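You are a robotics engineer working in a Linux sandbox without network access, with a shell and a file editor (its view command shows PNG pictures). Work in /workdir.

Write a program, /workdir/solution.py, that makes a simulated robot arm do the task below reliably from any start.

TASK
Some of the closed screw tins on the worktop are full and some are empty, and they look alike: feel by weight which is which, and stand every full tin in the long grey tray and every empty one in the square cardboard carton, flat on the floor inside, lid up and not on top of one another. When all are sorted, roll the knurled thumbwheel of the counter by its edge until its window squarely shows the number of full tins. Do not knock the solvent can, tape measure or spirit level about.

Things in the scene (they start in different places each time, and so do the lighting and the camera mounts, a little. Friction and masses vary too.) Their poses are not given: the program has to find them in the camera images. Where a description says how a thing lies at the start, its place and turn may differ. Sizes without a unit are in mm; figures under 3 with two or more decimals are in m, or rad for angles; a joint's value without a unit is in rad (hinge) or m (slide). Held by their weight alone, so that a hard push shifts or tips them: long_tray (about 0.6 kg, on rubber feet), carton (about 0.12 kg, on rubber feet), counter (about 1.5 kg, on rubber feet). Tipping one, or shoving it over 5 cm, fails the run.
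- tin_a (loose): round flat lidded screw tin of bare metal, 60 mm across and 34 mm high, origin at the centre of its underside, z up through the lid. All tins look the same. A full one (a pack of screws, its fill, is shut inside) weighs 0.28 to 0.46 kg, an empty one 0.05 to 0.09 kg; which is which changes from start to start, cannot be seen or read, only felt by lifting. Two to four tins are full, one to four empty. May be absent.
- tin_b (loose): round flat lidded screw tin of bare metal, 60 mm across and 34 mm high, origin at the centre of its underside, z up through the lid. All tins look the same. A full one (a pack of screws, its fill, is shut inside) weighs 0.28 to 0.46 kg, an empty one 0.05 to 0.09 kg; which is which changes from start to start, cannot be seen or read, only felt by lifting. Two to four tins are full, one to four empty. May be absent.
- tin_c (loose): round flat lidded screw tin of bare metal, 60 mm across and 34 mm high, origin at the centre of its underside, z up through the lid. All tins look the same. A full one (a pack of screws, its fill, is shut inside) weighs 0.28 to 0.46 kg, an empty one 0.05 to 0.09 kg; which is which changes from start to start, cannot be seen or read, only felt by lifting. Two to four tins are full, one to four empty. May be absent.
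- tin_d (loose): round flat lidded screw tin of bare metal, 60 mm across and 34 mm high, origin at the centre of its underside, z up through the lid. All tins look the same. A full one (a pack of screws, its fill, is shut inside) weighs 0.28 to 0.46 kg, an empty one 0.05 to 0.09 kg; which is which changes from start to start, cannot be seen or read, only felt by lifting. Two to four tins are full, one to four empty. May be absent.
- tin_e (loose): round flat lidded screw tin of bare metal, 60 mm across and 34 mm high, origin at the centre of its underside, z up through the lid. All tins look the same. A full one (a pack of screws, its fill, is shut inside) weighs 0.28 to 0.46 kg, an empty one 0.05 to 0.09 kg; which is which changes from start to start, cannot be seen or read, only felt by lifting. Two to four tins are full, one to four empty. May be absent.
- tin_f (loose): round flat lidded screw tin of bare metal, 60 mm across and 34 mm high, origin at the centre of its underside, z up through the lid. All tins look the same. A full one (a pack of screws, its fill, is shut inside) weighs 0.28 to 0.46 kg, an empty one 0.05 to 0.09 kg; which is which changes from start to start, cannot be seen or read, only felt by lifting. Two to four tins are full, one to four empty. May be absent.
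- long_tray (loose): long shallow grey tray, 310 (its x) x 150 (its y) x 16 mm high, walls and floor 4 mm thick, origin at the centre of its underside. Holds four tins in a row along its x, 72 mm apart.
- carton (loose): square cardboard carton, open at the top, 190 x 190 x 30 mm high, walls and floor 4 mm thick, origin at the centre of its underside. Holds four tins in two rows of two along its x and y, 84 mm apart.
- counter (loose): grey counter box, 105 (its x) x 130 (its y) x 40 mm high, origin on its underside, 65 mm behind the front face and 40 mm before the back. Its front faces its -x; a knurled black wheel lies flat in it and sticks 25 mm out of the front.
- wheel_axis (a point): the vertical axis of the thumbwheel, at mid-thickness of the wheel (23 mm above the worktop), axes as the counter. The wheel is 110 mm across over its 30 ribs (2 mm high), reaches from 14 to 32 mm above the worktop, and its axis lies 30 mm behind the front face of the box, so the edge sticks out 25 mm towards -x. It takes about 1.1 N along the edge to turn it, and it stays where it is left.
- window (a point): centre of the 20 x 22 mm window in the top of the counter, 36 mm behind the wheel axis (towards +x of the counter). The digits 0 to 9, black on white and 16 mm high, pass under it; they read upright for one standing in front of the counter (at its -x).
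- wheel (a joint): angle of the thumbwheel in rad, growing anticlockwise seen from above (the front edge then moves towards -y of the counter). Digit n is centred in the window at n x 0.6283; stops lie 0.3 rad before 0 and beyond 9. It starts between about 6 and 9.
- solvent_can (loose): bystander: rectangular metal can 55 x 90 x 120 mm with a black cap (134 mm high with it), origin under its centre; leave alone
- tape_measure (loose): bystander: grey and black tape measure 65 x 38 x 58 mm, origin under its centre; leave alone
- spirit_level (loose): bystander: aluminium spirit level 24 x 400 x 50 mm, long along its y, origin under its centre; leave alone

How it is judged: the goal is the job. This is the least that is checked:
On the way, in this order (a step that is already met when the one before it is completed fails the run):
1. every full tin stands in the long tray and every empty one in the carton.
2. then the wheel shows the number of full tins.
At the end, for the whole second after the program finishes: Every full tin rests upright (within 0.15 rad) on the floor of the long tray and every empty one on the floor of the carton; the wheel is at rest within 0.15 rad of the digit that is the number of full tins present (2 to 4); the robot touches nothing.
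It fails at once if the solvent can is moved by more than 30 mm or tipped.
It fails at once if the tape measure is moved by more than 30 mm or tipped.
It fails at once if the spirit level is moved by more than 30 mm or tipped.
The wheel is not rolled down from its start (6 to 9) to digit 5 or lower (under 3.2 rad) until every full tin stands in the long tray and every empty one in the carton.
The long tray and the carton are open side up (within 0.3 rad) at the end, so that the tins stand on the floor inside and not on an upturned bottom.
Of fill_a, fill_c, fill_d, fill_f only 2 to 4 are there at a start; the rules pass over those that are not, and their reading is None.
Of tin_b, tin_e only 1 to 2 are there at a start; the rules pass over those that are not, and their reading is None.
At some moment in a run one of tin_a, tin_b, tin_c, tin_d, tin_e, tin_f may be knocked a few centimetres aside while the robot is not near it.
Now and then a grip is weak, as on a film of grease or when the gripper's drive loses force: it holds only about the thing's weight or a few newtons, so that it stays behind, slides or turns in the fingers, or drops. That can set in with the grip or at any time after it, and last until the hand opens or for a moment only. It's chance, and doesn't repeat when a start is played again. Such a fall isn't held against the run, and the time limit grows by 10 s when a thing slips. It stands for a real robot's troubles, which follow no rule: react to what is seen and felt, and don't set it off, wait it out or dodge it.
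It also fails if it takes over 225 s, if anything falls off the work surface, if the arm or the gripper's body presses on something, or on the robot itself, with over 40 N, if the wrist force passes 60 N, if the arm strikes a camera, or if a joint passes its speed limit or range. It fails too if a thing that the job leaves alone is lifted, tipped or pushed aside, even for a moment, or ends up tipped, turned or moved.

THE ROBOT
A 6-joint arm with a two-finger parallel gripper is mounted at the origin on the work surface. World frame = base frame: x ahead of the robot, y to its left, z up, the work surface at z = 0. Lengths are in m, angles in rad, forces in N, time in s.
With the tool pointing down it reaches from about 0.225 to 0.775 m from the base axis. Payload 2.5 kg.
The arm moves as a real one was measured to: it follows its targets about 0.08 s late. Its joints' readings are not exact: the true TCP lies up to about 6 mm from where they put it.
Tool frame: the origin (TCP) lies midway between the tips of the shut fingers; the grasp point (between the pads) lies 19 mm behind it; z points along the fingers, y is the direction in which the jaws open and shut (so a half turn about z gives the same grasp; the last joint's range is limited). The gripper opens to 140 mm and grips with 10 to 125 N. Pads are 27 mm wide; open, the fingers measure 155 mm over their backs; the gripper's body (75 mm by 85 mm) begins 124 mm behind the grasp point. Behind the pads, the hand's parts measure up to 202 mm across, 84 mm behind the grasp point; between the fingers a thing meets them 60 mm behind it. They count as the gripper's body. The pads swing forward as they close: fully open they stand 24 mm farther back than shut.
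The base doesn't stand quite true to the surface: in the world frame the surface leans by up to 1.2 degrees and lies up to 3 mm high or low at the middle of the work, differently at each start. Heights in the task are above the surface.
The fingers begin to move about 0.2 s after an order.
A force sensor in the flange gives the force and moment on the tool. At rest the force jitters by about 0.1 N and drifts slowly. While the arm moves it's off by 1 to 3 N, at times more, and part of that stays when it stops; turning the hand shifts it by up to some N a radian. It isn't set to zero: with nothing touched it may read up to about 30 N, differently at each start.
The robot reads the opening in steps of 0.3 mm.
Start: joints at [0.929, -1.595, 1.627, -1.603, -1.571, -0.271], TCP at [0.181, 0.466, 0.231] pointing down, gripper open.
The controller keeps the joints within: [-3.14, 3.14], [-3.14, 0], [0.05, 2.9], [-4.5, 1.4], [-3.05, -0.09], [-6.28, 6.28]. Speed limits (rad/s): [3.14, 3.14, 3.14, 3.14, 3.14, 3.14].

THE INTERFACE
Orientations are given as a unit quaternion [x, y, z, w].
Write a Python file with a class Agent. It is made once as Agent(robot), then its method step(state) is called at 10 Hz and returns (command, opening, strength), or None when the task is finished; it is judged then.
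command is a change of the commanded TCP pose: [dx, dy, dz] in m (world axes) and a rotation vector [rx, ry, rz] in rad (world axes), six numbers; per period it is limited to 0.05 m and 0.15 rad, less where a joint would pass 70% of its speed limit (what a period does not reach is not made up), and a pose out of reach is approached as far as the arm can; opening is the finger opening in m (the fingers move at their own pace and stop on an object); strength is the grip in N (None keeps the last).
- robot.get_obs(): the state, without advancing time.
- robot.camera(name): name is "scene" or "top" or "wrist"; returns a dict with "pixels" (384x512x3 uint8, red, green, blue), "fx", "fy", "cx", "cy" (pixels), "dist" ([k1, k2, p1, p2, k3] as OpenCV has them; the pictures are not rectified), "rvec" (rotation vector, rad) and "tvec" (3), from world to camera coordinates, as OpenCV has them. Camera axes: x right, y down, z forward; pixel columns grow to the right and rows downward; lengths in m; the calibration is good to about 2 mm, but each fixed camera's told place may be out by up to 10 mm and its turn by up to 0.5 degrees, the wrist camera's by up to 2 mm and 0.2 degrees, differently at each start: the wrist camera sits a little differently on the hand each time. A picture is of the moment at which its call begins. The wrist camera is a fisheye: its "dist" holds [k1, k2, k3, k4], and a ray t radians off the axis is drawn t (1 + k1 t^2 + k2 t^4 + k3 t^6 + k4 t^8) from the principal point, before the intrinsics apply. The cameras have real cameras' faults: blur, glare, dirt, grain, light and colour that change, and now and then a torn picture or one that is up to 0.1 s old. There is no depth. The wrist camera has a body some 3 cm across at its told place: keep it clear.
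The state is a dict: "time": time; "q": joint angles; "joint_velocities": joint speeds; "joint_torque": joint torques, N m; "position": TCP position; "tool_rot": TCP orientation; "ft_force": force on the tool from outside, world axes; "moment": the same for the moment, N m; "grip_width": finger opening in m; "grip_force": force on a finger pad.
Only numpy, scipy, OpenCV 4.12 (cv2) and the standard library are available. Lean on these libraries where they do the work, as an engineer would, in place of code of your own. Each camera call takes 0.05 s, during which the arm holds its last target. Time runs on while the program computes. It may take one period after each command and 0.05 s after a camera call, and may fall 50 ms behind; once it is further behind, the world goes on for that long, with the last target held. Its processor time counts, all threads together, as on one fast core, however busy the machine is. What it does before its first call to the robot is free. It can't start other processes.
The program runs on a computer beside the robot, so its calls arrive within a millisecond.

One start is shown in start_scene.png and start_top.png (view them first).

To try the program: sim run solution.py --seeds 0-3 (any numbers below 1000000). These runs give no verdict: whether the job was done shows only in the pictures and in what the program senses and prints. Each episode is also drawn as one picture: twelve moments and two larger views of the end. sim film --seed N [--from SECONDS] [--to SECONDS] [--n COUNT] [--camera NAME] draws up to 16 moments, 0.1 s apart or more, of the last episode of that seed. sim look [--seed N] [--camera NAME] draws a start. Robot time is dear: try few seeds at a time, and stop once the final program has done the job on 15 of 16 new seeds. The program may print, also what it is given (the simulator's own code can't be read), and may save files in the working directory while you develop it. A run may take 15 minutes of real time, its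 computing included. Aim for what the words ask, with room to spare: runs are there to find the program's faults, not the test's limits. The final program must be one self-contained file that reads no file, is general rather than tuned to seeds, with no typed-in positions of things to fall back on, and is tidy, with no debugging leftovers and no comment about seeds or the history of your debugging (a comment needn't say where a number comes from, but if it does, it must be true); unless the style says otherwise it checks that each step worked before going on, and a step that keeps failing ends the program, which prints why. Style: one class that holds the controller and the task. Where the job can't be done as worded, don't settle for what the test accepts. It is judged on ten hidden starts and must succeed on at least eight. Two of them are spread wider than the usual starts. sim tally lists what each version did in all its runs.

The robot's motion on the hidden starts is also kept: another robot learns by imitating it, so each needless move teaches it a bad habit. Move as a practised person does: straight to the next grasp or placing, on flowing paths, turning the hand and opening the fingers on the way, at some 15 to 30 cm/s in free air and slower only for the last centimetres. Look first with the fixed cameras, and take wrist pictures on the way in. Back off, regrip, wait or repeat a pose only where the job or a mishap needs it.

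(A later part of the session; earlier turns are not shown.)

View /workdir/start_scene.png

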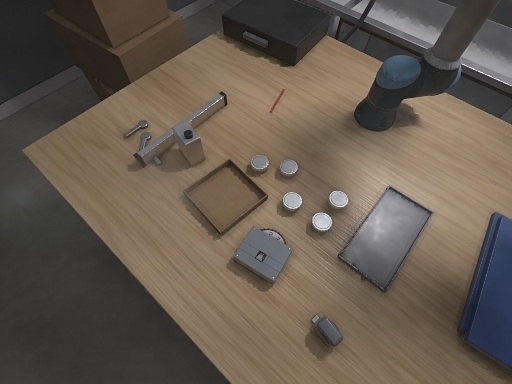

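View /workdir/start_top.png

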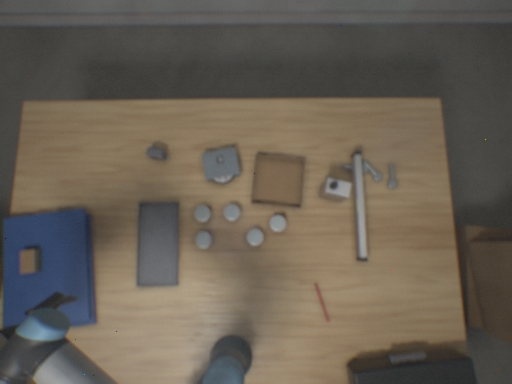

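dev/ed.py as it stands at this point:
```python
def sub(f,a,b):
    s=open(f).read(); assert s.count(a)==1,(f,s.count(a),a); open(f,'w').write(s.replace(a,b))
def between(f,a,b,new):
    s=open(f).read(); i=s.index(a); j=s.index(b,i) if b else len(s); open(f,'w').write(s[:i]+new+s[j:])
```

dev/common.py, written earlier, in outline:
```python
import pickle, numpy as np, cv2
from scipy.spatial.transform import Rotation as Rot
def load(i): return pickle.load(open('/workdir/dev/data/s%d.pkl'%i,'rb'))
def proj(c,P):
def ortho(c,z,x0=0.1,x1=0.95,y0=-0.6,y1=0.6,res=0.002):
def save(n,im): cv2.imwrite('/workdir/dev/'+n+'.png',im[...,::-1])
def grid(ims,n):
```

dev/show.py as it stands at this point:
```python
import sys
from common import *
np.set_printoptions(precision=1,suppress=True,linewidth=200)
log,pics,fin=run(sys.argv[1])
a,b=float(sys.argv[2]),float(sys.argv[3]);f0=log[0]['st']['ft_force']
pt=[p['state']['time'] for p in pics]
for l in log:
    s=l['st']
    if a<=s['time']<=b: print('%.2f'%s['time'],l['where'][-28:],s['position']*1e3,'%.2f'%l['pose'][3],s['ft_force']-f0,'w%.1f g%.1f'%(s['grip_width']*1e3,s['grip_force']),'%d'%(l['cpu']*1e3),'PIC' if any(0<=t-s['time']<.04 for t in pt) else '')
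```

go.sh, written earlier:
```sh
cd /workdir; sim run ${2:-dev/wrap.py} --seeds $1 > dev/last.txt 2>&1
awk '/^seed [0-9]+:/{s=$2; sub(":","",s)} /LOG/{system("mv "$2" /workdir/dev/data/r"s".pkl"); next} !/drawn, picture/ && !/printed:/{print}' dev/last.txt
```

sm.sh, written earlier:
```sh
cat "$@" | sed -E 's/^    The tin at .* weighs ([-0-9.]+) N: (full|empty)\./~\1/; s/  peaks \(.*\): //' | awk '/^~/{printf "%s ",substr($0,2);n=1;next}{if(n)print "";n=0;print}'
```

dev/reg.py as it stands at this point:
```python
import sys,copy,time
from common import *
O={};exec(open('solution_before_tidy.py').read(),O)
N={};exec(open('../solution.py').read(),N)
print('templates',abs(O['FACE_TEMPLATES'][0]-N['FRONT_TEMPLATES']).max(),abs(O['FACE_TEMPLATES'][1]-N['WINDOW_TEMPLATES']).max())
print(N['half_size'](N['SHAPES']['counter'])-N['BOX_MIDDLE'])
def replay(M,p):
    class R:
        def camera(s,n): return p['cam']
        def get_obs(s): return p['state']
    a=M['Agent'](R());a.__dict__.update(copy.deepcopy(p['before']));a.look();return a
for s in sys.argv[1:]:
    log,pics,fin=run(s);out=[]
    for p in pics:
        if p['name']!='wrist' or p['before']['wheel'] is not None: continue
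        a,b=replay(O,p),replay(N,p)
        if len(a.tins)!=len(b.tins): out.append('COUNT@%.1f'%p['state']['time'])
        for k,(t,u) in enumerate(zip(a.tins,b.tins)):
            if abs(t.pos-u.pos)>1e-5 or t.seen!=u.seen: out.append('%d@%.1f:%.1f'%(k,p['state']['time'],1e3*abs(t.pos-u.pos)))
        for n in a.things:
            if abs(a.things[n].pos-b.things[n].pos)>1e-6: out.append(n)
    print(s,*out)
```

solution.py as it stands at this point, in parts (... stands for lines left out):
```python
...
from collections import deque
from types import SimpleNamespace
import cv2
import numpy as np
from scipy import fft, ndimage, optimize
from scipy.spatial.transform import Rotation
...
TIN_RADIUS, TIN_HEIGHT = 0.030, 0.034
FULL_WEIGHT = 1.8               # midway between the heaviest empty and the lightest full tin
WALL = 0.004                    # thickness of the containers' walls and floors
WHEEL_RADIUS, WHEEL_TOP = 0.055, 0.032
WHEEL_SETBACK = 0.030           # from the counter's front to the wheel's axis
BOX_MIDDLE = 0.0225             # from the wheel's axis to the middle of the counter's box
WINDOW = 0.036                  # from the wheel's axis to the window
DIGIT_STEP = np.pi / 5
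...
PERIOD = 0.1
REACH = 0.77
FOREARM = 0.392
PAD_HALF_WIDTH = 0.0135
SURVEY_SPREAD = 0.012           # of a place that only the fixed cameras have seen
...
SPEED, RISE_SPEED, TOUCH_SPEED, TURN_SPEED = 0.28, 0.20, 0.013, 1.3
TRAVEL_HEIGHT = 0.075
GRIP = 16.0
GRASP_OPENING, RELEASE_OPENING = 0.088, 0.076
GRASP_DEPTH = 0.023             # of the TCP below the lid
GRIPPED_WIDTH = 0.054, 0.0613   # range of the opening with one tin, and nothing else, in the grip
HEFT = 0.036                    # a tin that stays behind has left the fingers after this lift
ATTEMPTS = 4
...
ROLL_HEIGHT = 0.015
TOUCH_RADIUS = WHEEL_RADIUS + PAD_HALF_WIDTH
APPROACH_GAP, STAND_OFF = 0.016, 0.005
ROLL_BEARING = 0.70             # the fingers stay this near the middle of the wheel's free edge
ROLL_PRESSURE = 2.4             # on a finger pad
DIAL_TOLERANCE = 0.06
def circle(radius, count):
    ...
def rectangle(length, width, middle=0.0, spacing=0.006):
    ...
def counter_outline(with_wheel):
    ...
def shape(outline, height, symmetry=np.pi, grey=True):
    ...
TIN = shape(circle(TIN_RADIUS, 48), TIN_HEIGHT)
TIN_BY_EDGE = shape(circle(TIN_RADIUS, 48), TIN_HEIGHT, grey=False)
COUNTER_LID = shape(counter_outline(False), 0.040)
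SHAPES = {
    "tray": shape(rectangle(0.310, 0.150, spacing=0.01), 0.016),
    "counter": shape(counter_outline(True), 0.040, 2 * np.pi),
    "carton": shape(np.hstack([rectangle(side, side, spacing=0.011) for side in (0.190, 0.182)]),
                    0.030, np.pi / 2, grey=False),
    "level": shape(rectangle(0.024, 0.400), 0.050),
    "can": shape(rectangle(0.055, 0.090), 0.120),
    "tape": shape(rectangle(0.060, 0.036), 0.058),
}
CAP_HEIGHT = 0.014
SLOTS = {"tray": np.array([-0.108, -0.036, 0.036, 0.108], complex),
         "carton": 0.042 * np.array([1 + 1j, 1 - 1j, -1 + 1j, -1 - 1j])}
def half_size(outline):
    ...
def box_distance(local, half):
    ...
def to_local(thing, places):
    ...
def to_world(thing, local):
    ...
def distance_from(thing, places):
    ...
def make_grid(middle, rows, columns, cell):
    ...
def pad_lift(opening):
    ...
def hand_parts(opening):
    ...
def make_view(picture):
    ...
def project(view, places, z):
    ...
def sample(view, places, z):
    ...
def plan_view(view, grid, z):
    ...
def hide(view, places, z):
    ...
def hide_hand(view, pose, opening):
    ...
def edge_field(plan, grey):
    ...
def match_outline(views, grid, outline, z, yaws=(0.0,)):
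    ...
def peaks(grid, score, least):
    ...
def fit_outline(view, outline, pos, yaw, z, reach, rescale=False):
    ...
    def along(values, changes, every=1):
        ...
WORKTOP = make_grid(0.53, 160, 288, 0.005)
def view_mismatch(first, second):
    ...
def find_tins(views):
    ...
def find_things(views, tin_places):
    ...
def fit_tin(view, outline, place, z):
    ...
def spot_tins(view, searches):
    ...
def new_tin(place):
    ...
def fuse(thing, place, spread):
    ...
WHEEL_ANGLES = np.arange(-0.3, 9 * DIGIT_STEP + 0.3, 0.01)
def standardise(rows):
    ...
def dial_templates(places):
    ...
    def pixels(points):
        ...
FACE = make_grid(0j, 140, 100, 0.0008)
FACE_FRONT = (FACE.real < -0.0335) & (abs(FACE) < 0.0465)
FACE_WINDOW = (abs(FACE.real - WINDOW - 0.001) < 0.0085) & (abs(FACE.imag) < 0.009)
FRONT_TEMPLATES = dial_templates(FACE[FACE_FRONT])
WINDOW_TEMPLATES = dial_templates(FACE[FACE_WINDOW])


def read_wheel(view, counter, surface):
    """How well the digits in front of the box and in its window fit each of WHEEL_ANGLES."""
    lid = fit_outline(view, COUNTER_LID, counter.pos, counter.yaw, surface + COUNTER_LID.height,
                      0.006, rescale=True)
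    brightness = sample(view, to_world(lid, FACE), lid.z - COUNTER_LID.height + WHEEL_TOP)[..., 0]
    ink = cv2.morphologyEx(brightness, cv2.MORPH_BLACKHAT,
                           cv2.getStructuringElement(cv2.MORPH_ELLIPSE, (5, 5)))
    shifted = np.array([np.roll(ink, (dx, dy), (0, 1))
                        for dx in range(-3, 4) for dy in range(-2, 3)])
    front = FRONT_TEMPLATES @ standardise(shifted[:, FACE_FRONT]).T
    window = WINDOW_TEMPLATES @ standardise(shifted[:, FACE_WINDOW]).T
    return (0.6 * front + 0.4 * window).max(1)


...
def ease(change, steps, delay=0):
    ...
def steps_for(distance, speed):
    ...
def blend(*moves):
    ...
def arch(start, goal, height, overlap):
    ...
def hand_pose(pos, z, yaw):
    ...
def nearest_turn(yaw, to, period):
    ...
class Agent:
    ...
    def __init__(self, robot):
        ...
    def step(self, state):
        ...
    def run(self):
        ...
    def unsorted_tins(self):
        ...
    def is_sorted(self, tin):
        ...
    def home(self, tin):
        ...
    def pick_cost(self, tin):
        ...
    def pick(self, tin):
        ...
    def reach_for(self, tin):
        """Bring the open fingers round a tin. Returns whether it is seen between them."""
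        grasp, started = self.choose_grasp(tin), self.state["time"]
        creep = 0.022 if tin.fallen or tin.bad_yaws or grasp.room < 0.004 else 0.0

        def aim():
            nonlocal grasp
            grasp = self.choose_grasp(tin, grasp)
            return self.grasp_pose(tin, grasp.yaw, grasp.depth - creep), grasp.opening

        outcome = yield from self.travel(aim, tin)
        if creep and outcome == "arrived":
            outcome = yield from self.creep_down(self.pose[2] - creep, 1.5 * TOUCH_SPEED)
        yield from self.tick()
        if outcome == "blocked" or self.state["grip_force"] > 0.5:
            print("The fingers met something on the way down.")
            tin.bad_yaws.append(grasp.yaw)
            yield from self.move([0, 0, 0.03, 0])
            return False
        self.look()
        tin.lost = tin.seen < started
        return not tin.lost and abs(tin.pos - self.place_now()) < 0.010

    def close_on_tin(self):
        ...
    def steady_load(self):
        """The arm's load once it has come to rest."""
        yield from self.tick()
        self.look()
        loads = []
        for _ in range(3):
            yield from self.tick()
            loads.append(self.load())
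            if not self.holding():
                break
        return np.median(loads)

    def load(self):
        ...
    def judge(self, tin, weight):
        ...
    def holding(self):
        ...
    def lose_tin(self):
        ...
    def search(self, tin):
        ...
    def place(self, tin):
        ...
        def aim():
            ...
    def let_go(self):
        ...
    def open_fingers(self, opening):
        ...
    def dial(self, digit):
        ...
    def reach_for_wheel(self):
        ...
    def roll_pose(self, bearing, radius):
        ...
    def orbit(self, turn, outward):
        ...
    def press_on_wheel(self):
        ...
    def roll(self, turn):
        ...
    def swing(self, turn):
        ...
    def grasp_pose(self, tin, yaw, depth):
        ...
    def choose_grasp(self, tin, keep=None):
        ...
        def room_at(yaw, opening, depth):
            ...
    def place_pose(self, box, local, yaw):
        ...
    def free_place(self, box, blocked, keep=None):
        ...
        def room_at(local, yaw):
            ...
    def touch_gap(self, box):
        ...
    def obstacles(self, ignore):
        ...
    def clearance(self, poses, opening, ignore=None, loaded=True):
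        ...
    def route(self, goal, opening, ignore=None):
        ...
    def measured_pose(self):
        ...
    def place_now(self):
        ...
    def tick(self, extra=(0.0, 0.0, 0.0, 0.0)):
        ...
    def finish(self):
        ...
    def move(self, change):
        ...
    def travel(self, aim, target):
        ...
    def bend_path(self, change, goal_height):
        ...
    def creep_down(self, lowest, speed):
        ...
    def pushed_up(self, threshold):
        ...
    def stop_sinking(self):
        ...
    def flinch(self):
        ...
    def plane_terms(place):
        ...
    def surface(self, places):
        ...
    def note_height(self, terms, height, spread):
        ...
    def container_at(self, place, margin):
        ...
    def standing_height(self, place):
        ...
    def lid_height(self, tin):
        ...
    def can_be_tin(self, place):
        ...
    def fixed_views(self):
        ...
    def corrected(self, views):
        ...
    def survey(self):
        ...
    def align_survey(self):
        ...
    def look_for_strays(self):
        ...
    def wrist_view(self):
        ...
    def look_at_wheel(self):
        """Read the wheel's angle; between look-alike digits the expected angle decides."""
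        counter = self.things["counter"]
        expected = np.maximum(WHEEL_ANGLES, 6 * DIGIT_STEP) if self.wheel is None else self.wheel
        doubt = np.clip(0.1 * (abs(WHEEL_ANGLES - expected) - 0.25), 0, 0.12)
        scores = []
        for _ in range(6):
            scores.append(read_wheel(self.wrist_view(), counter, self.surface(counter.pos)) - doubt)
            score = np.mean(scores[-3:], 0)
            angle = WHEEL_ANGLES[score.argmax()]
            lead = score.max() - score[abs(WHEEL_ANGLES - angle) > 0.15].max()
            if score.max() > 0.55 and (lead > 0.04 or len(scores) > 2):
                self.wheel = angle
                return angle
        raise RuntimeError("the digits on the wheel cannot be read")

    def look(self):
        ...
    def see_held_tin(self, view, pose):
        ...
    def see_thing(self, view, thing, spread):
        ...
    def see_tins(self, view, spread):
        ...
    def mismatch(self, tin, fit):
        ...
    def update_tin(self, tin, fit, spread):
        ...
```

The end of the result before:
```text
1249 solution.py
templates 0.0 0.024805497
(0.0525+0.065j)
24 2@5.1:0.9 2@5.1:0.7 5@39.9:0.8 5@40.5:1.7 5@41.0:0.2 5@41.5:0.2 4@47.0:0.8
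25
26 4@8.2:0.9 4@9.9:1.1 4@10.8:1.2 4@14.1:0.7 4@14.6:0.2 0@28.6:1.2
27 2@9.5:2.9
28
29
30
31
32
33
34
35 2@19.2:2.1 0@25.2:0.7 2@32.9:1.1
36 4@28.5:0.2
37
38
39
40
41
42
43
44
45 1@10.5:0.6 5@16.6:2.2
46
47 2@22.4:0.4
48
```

```bash
cd /workdir/dev && python3 - <<'E'
from ed import *
sub('../solution.py','''        self.look()
        tin.lost = tin.seen < started
        return''','''        self.look()
        if tin.seen < started:
            tin.lost = True
            self.look()                     # a lost tin is sought more thoroughly
        return''')
E
cat > reg2.py <<'E'
import sys,copy,ast,re
from common import *
O={};exec(open('solution_before_tidy.py').read(),O)
src=open('../solution.py').read()
N={};exec(src,N)
t=ast.parse(src)
names=[n.name for n in ast.walk(t) if isinstance(n,ast.FunctionDef)]+[n.id for n in ast.walk(t) if isinstance(n,ast.Name) and isinstance(n.ctx,ast.Store)]
print('unused',{n for n in names if len(re.findall(r'\b%s\b'%n,src))<2})
for s in sys.argv[1:]:
    log,pics,fin=run(s);d=[]
    for p in pics:
        if p['name']=='wrist' and p['before']['wheel'] is not None:
            c=p['before']['things']['counter'];r=[]
            for M in (O,N):
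                a=M['Agent'](None);a.__dict__.update(copy.deepcopy(p['before']))
                sc=M['read_wheel'](M['make_view'](p['cam']),c,a.surface(c.pos));r.append((sc.argmax(),sc.max()))
            d.append((r[1][0]-r[0][0],round(float(r[1][1]-r[0][1]),3)))
    class R:
        def camera(s,n): return [p for p in pics if p['name']==n][0]['cam']
    a,b=O['Agent'](R()),N['Agent'](R());a.survey();b.survey()
    print(s,max(abs(t.pos-u.pos) for t,u in zip(a.tins+list(a.things.values()),b.tins+list(b.things.values()))),[(int(x),y) for x,y in d])
E
python3 reg2.py $(seq 24 36)
```

```text
unused {'__init__'}
24 0.0 [(0, 0.0), (0, -0.0), (0, 0.0), (0, 0.0)]
25 0.0 [(0, 0.002), (0, 0.0), (0, 0.0), (0, 0.0)]
26 0.0 [(0, -0.001), (0, 0.0), (0, 0.0)]
27 0.0 [(0, -0.0), (0, 0.0), (0, 0.0), (0, 0.0)]
28 0.0 [(0, -0.001), (0, 0.0), (0, 0.0)]
29 0.0 [(0, 0.0), (0, 0.001), (0, 0.0), (0, 0.0), (0, 0.0)]
30 0.0 [(0, -0.0), (0, 0.0), (0, 0.0), (0, 0.0)]
31 0.0 [(0, 0.0), (0, 0.0), (0, 0.0), (0, 0.0), (0, 0.0)]
32 0.0 [(0, 0.0), (0, 0.001), (0, 0.0), (0, 0.0), (0, 0.0)]
33 0.0 [(0, 0.0), (0, 0.0), (0, 0.0)]
34 0.0 [(0, -0.0), (0, 0.0), (0, 0.0), (0, 0.0)]
35 0.0 [(0, 0.0), (0, 0.0), (0, 0.0)]
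36 0.0 [(0, 0.005), (0, 0.0), (0, 0.0), (0, 0.0)]
```

```bash
cd /workdir/dev && cat drop.py; cat ends.py; sh go.sh 13,15,49 dev/drop.py > o.txt; sh sm.sh o.txt
```

```text
exec(open('/workdir/dev/wrap.py').read())
Logged=Agent
class Agent(Logged):
    """Lets go of the tin at a random moment of some carries."""
    def __init__(s,robot):
        super().__init__(robot); s.rng=np.random.default_rng(); s.left=0; s.when=None; s.drops=0; s.last=None
    def step(s,st):
        r=super().step(st)
        if r is None: return r
        if s.where()=='place/travel':
            if s.when is None:
                s.when=int(s.rng.integers(1,max(2,len(s.queue)-2))) if s.drops<3 and s.held is not s.last else -1
            s.when-=1
            if s.when==0: s.left=2; s.drops+=1; s.last=s.held; print('INJECT at %.1f'%st['time'])
        else: s.when=None
        if s.left: s.left-=1; return r[0],.063,r[2]
        return r
import sys,glob,os
from common import *
ims=[]
for s in sys.argv[1:]:
    f=max(glob.glob('../pics/film_*_%s.png'%s),key=os.path.getmtime);im=cv2.imread(f)[...,::-1]
    w=cv2.resize(im[795:915,240:360],(250,250),interpolation=cv2.INTER_CUBIC);t=cv2.resize(im[825:1025,690:1060],(462,250),interpolation=cv2.INTER_CUBIC);sc=cv2.resize(im[500:675,950:1200],(250,250),interpolation=cv2.INTER_CUBIC)
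    x=np.hstack([w,t,sc]).copy();cv2.putText(x,s,(5,22),0,.8,(255,0,0),2);ims.append(x)
save('a',grid(ims,2))
seed 13: ran (11.5 s, 0.4 s of it while the program computed)
{'wrist_N': 3.42, 'joint_speed': 0.25}
0.58 
    INJECT at 5.8
    The tin slipped out of the fingers.
    Giving up: the tin lost near 0.343-0.217j is not to be seen upright; it may have fallen on its side
seed 15: ran (11.72 s, 0.72 s of it while the program computed)
{'wrist_N': 3.79, 'joint_speed': 0.19}
0.92 
    INJECT at 5.6
    The tin slipped out of the fingers.
    Giving up: the tin lost near 0.504-0.177j is not to be seen upright; it may have fallen on its side
seed 49: ran (63.05 s, 1.0 s of it while the program computed)
{'wrist_N': 21.0, 'joint_speed': 0.45}
0.96 
    INJECT at 6.3
    The tin slipped out of the fingers.
3.11 
    INJECT at 10.7
    The tin slipped out of the fingers.
2.92 0.67 
    INJECT at 27.4
    The tin slipped out of the fingers.
0.31 2.96 0.87 
    Sorted 6 tins, 2 of them full; the counter shows 2.02.
3 run
```

```bash
cd /workdir/dev && python3 - <<'E'
from common import *
ims=[]
for s in ('13','15'):
    log,pics,fin=run(s)
    ps=[p for p in pics if p['name']=='wrist' and p['state']['time']>5.6][:5]
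    for p in ps[:4]:
        im=p['cam']['pixels'].copy();cv2.putText(im,'%s %.1f'%(s,p['state']['time']),(5,20),0,.7,(255,0,0),2);ims.append(im)
save('a',grid(ims,4))
E
python3 show.py 13 5.2 6.8; python3 show.py 15 5.2 6.6
```

View /workdir/dev/a.png

```text
5.25 place/travel [388.5 -16.6  77.7] 0.24 [ 1.   3.3 -0.6] w58.7 g16.2 0 
5.35 place/travel [384.  -36.9  77.7] 0.11 [2.1 0.8 0.4] w58.7 g16.2 0 
5.45 place/travel [379.4 -57.3  77.6] -0.01 [ 0.6  4.1 -0.2] w58.7 g16.2 38 PIC
5.60 place/travel [374.5 -78.9  77.7] -0.14 [2.6 4.8 0. ] w58.7 g16.2 0 
5.70 place/travel [370.2 -98.   77.7] -0.27 [ 2.9  3.  -1.4] w58.7 g16.2 0 
5.80 place/travel [ 365.7 -118.3   77.7] -0.39 [ 2.6  3.8 -0.4] w58.7 g16.2 0 
5.90 place/travel [ 361.1 -138.7   77.9] -0.52 [1.9 3.1 1.4] w58.7 g16.2 0 
6.00 place/travel [ 356.5 -159.1   78. ] -0.65 [3.6 3.3 1.4] w58.7 g16.2 0 
6.10 place/travel/flinch [ 351.9 -179.5   78.1] -0.73 [4.4 2.9 1. ] w63.1 g0.0 0 
6.20 place/travel/flinch/finish [ 347.6 -197.6   80.6] -0.78 [4.5 2.8 0.2] w63.1 g0.0 0 
6.30 place/travel/flinch/finish [ 345.  -210.5   85.7] -0.80 [4.4 1.8 1.2] w40.6 g0.0 0 
6.40 pick/search/open_fingers [ 343.3 -217.3   86.2] -0.80 [5.2 2.  1.1] w15.6 g0.0 18 
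6.50 pick/search/open_fingers [ 342.7 -219.6   86.2] -0.80 [ 4.7  1.9 -0.2] w0.0 g0.0 0 
6.60 pick/search/open_fingers [ 342.7 -219.8   86.2] -0.80 [ 4.6  2.1 -0.1] w0.0 g0.0 0 
6.70 pick/search/open_fingers [ 342.7 -219.8   86.2] -0.80 [ 4.8  2.1 -0.2] w22.2 g0.0 0 
6.80 pick/search/open_fingers [ 342.7 -219.8   86.2] -0.80 [ 4.5  2.2 -0.3] w47.3 g0.0 0 
5.28 place/travel [527.9  36.2  78.3] 0.82 [-0.6 -0.8  0.3] w58.9 g16.2 0 
5.38 place/travel [524.9   9.   78.3] 0.80 [ 1.  -0.7  0.8] w58.9 g16.2 0 
5.47 place/travel [521.9 -18.2  78.3] 0.79 [-1.   0.8  1.9] w58.9 g16.2 47 PIC
5.62 place/travel [518.5 -46.9  78.3] 0.78 [ 0.2  2.1 -2.1] w58.9 g16.2 0 
5.72 place/travel [515.7 -72.5  78.3] 0.77 [-0.  -0.3 -1.1] w58.9 g16.2 0 
5.83 place/travel [512.7 -99.7  78.3] 0.75 [-0.5 -1.5 -0.3] w58.9 g16.2 0 
5.92 place/travel/flinch [ 509.7 -126.9   78.3] 0.74 [ 0.5 -1.7 -1. ] w63.1 g0.0 0 
6.03 place/travel/flinch/finish [ 506.6 -151.3   80.7] 0.74 [-0.2  0.4 -0.1] w63.1 g0.0 0 
6.12 place/travel/flinch/finish [ 505.1 -168.4   85.9] 0.74 [-0.4 -0.4  1.3] w40.6 g0.0 0 
6.22 pick/search/open_fingers [ 503.9 -177.4   86.3] 0.74 [ 0.6 -0.4  1.1] w15.6 g0.0 23 
6.33 pick/search/open_fingers [ 503.5 -180.6   86.3] 0.74 [ 0.1 -0.4  1. ] w0.0 g0.0 0 
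6.42 pick/search/open_fingers [ 503.4 -180.8   86.3] 0.74 [ 0.5 -0.2  0.3] w0.0 g0.0 0 
6.53 pick/search/open_fingers [ 503.4 -180.8   86.4] 0.74 [ 0.6 -0.3  0.2] w22.2 g0.0 0
```

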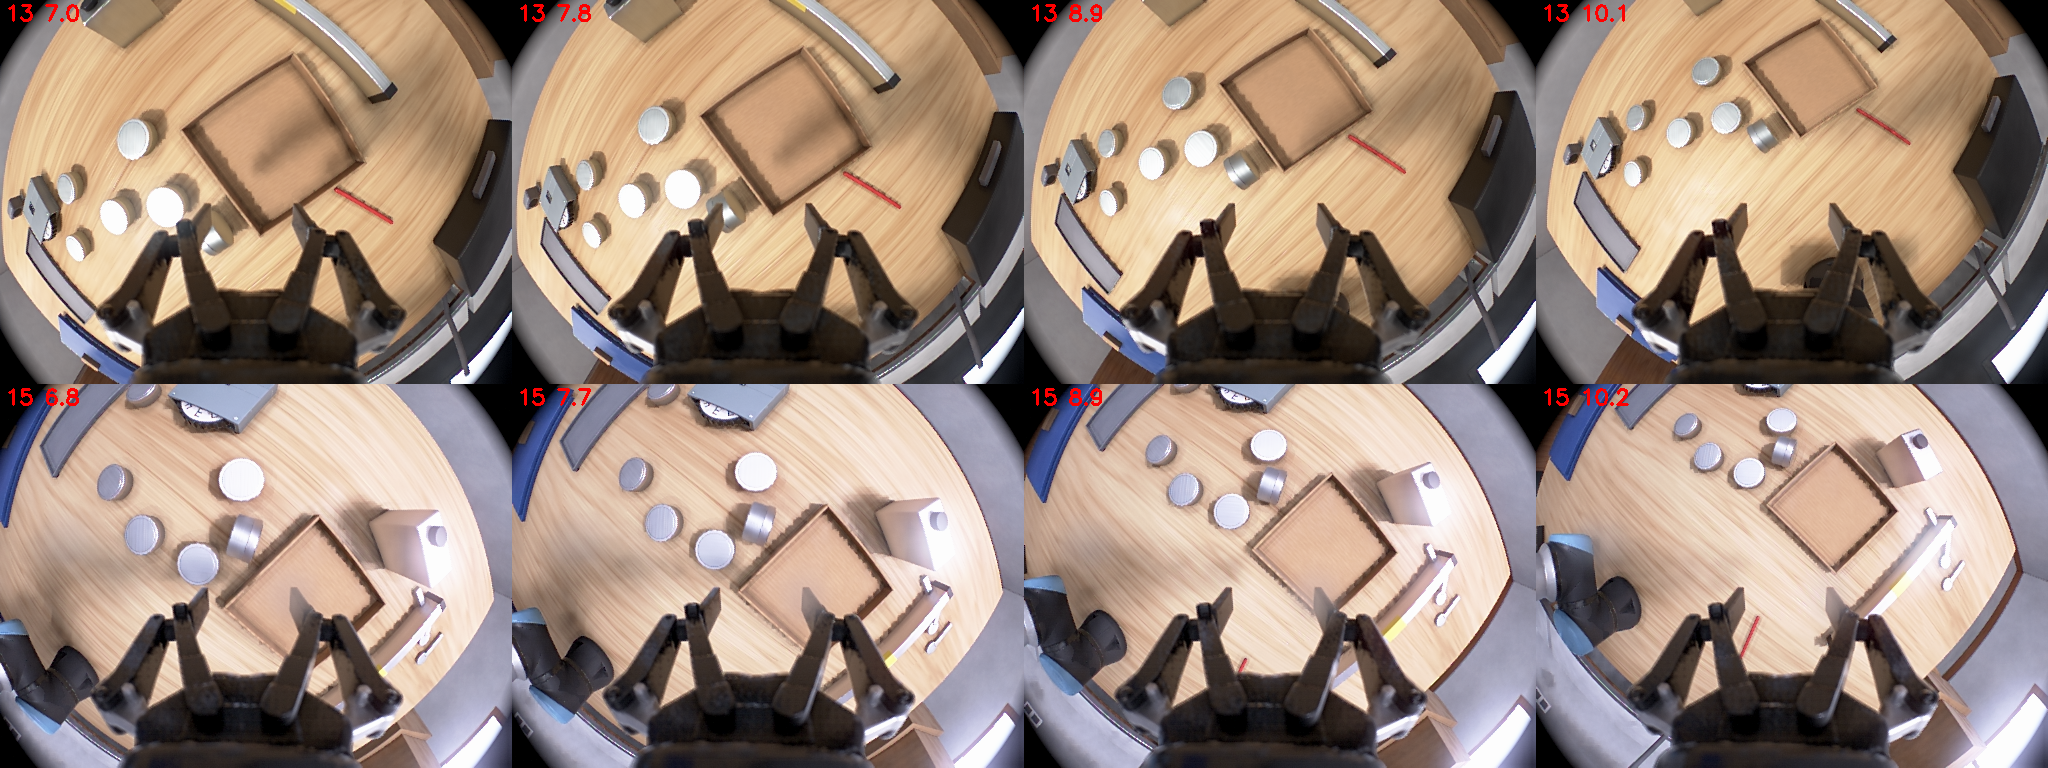

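```bash
cd /workdir/dev && cat > slips.py <<'E'
from common import *
n=0
for s in [0,1,2,3,4,5,6,7,16]+list(range(24,49)):
    try: log,pics,fin=run(str(s))
    except Exception as e: continue
    W=[l['where'] for l in log]
    for i in range(1,len(log)):
        if 'close_on_tin' in W[i-1] and 'close_on_tin' not in W[i]:
            n+=1;j=i
            while j<len(log)-1 and log[j]['opening']==0 and j<i+90: j+=1
            g=[log[k]['st']['grip_force'] for k in range(i,j)];w=[log[k]['st']['grip_width'] for k in range(i,j)]
            if g and (min(g)<9 or min(w)<.055):
                k=next(k for k in range(len(g)) if g[k]<9 or w[k]<.055)
                print(s,'t %.1f'%log[i]['st']['time'],'after %.1f'%(log[i+k]['st']['time']-log[i]['st']['time']),W[i+k],'dz %.0f'%(1e3*(log[i+k]['st']['position'][2]-log[i]['st']['position'][2])),np.round(g[:k+5],0)[-12:],np.round(np.array(w[:k+5])*1e3)[-6:])
print(n)
E
python3 slips.py
```

```text
2 t 9.9 after 0.3 pick/move/finish dz 21 [20. 21. 12.  3.  0.  0.  0.  0.] [59. 59. 34.  1.  0.  0.]
24 t 3.6 after 0.4 pick/steady_load dz 31 [16. 16. 15. 12.  0.  0.  0.  0.] [59. 59. 35.  1.  0.  0.]
24 t 14.9 after 0.4 pick/steady_load dz 31 [17. 17. 13. 10.  0.  0.  0.  0.] [59. 59. 38.  1.  0.  0.]
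33 t 22.3 after 0.3 pick/move/finish dz 21 [16. 17. 13.  6.  0.  0.  0.  0.] [59. 59. 29.  0.  0.  0.]
34 t 30.2 after 0.3 pick/move/finish dz 21 [17. 17. 16.  5.  0.  0.  0.  0.] [58. 56. 16.  0.  0.  0.]
38 t 3.4 after 0.2 pick/move/finish dz 8 [16. 16.  9.  8.  8.  8.  8.] [59. 59. 59. 59. 59. 59.]
40 t 3.5 after 1.1 place/travel dz 42 [16. 16. 16. 16. 16. 16. 16.  7.  5. 21. 21. 22.] [59. 59. 59. 58. 58. 58.]
46 t 25.1 after 0.3 pick/move/finish dz 21 [16. 17. 10.  3.  0.  0.  0.  0.] [59. 59. 32.  1.  0.  0.]
48 t 29.7 after 0.3 pick/move/finish dz 21 [16. 17. 12.  1.  0.  0.  0.  0.] [59. 59. 20.  0.  0.  0.]
197
```

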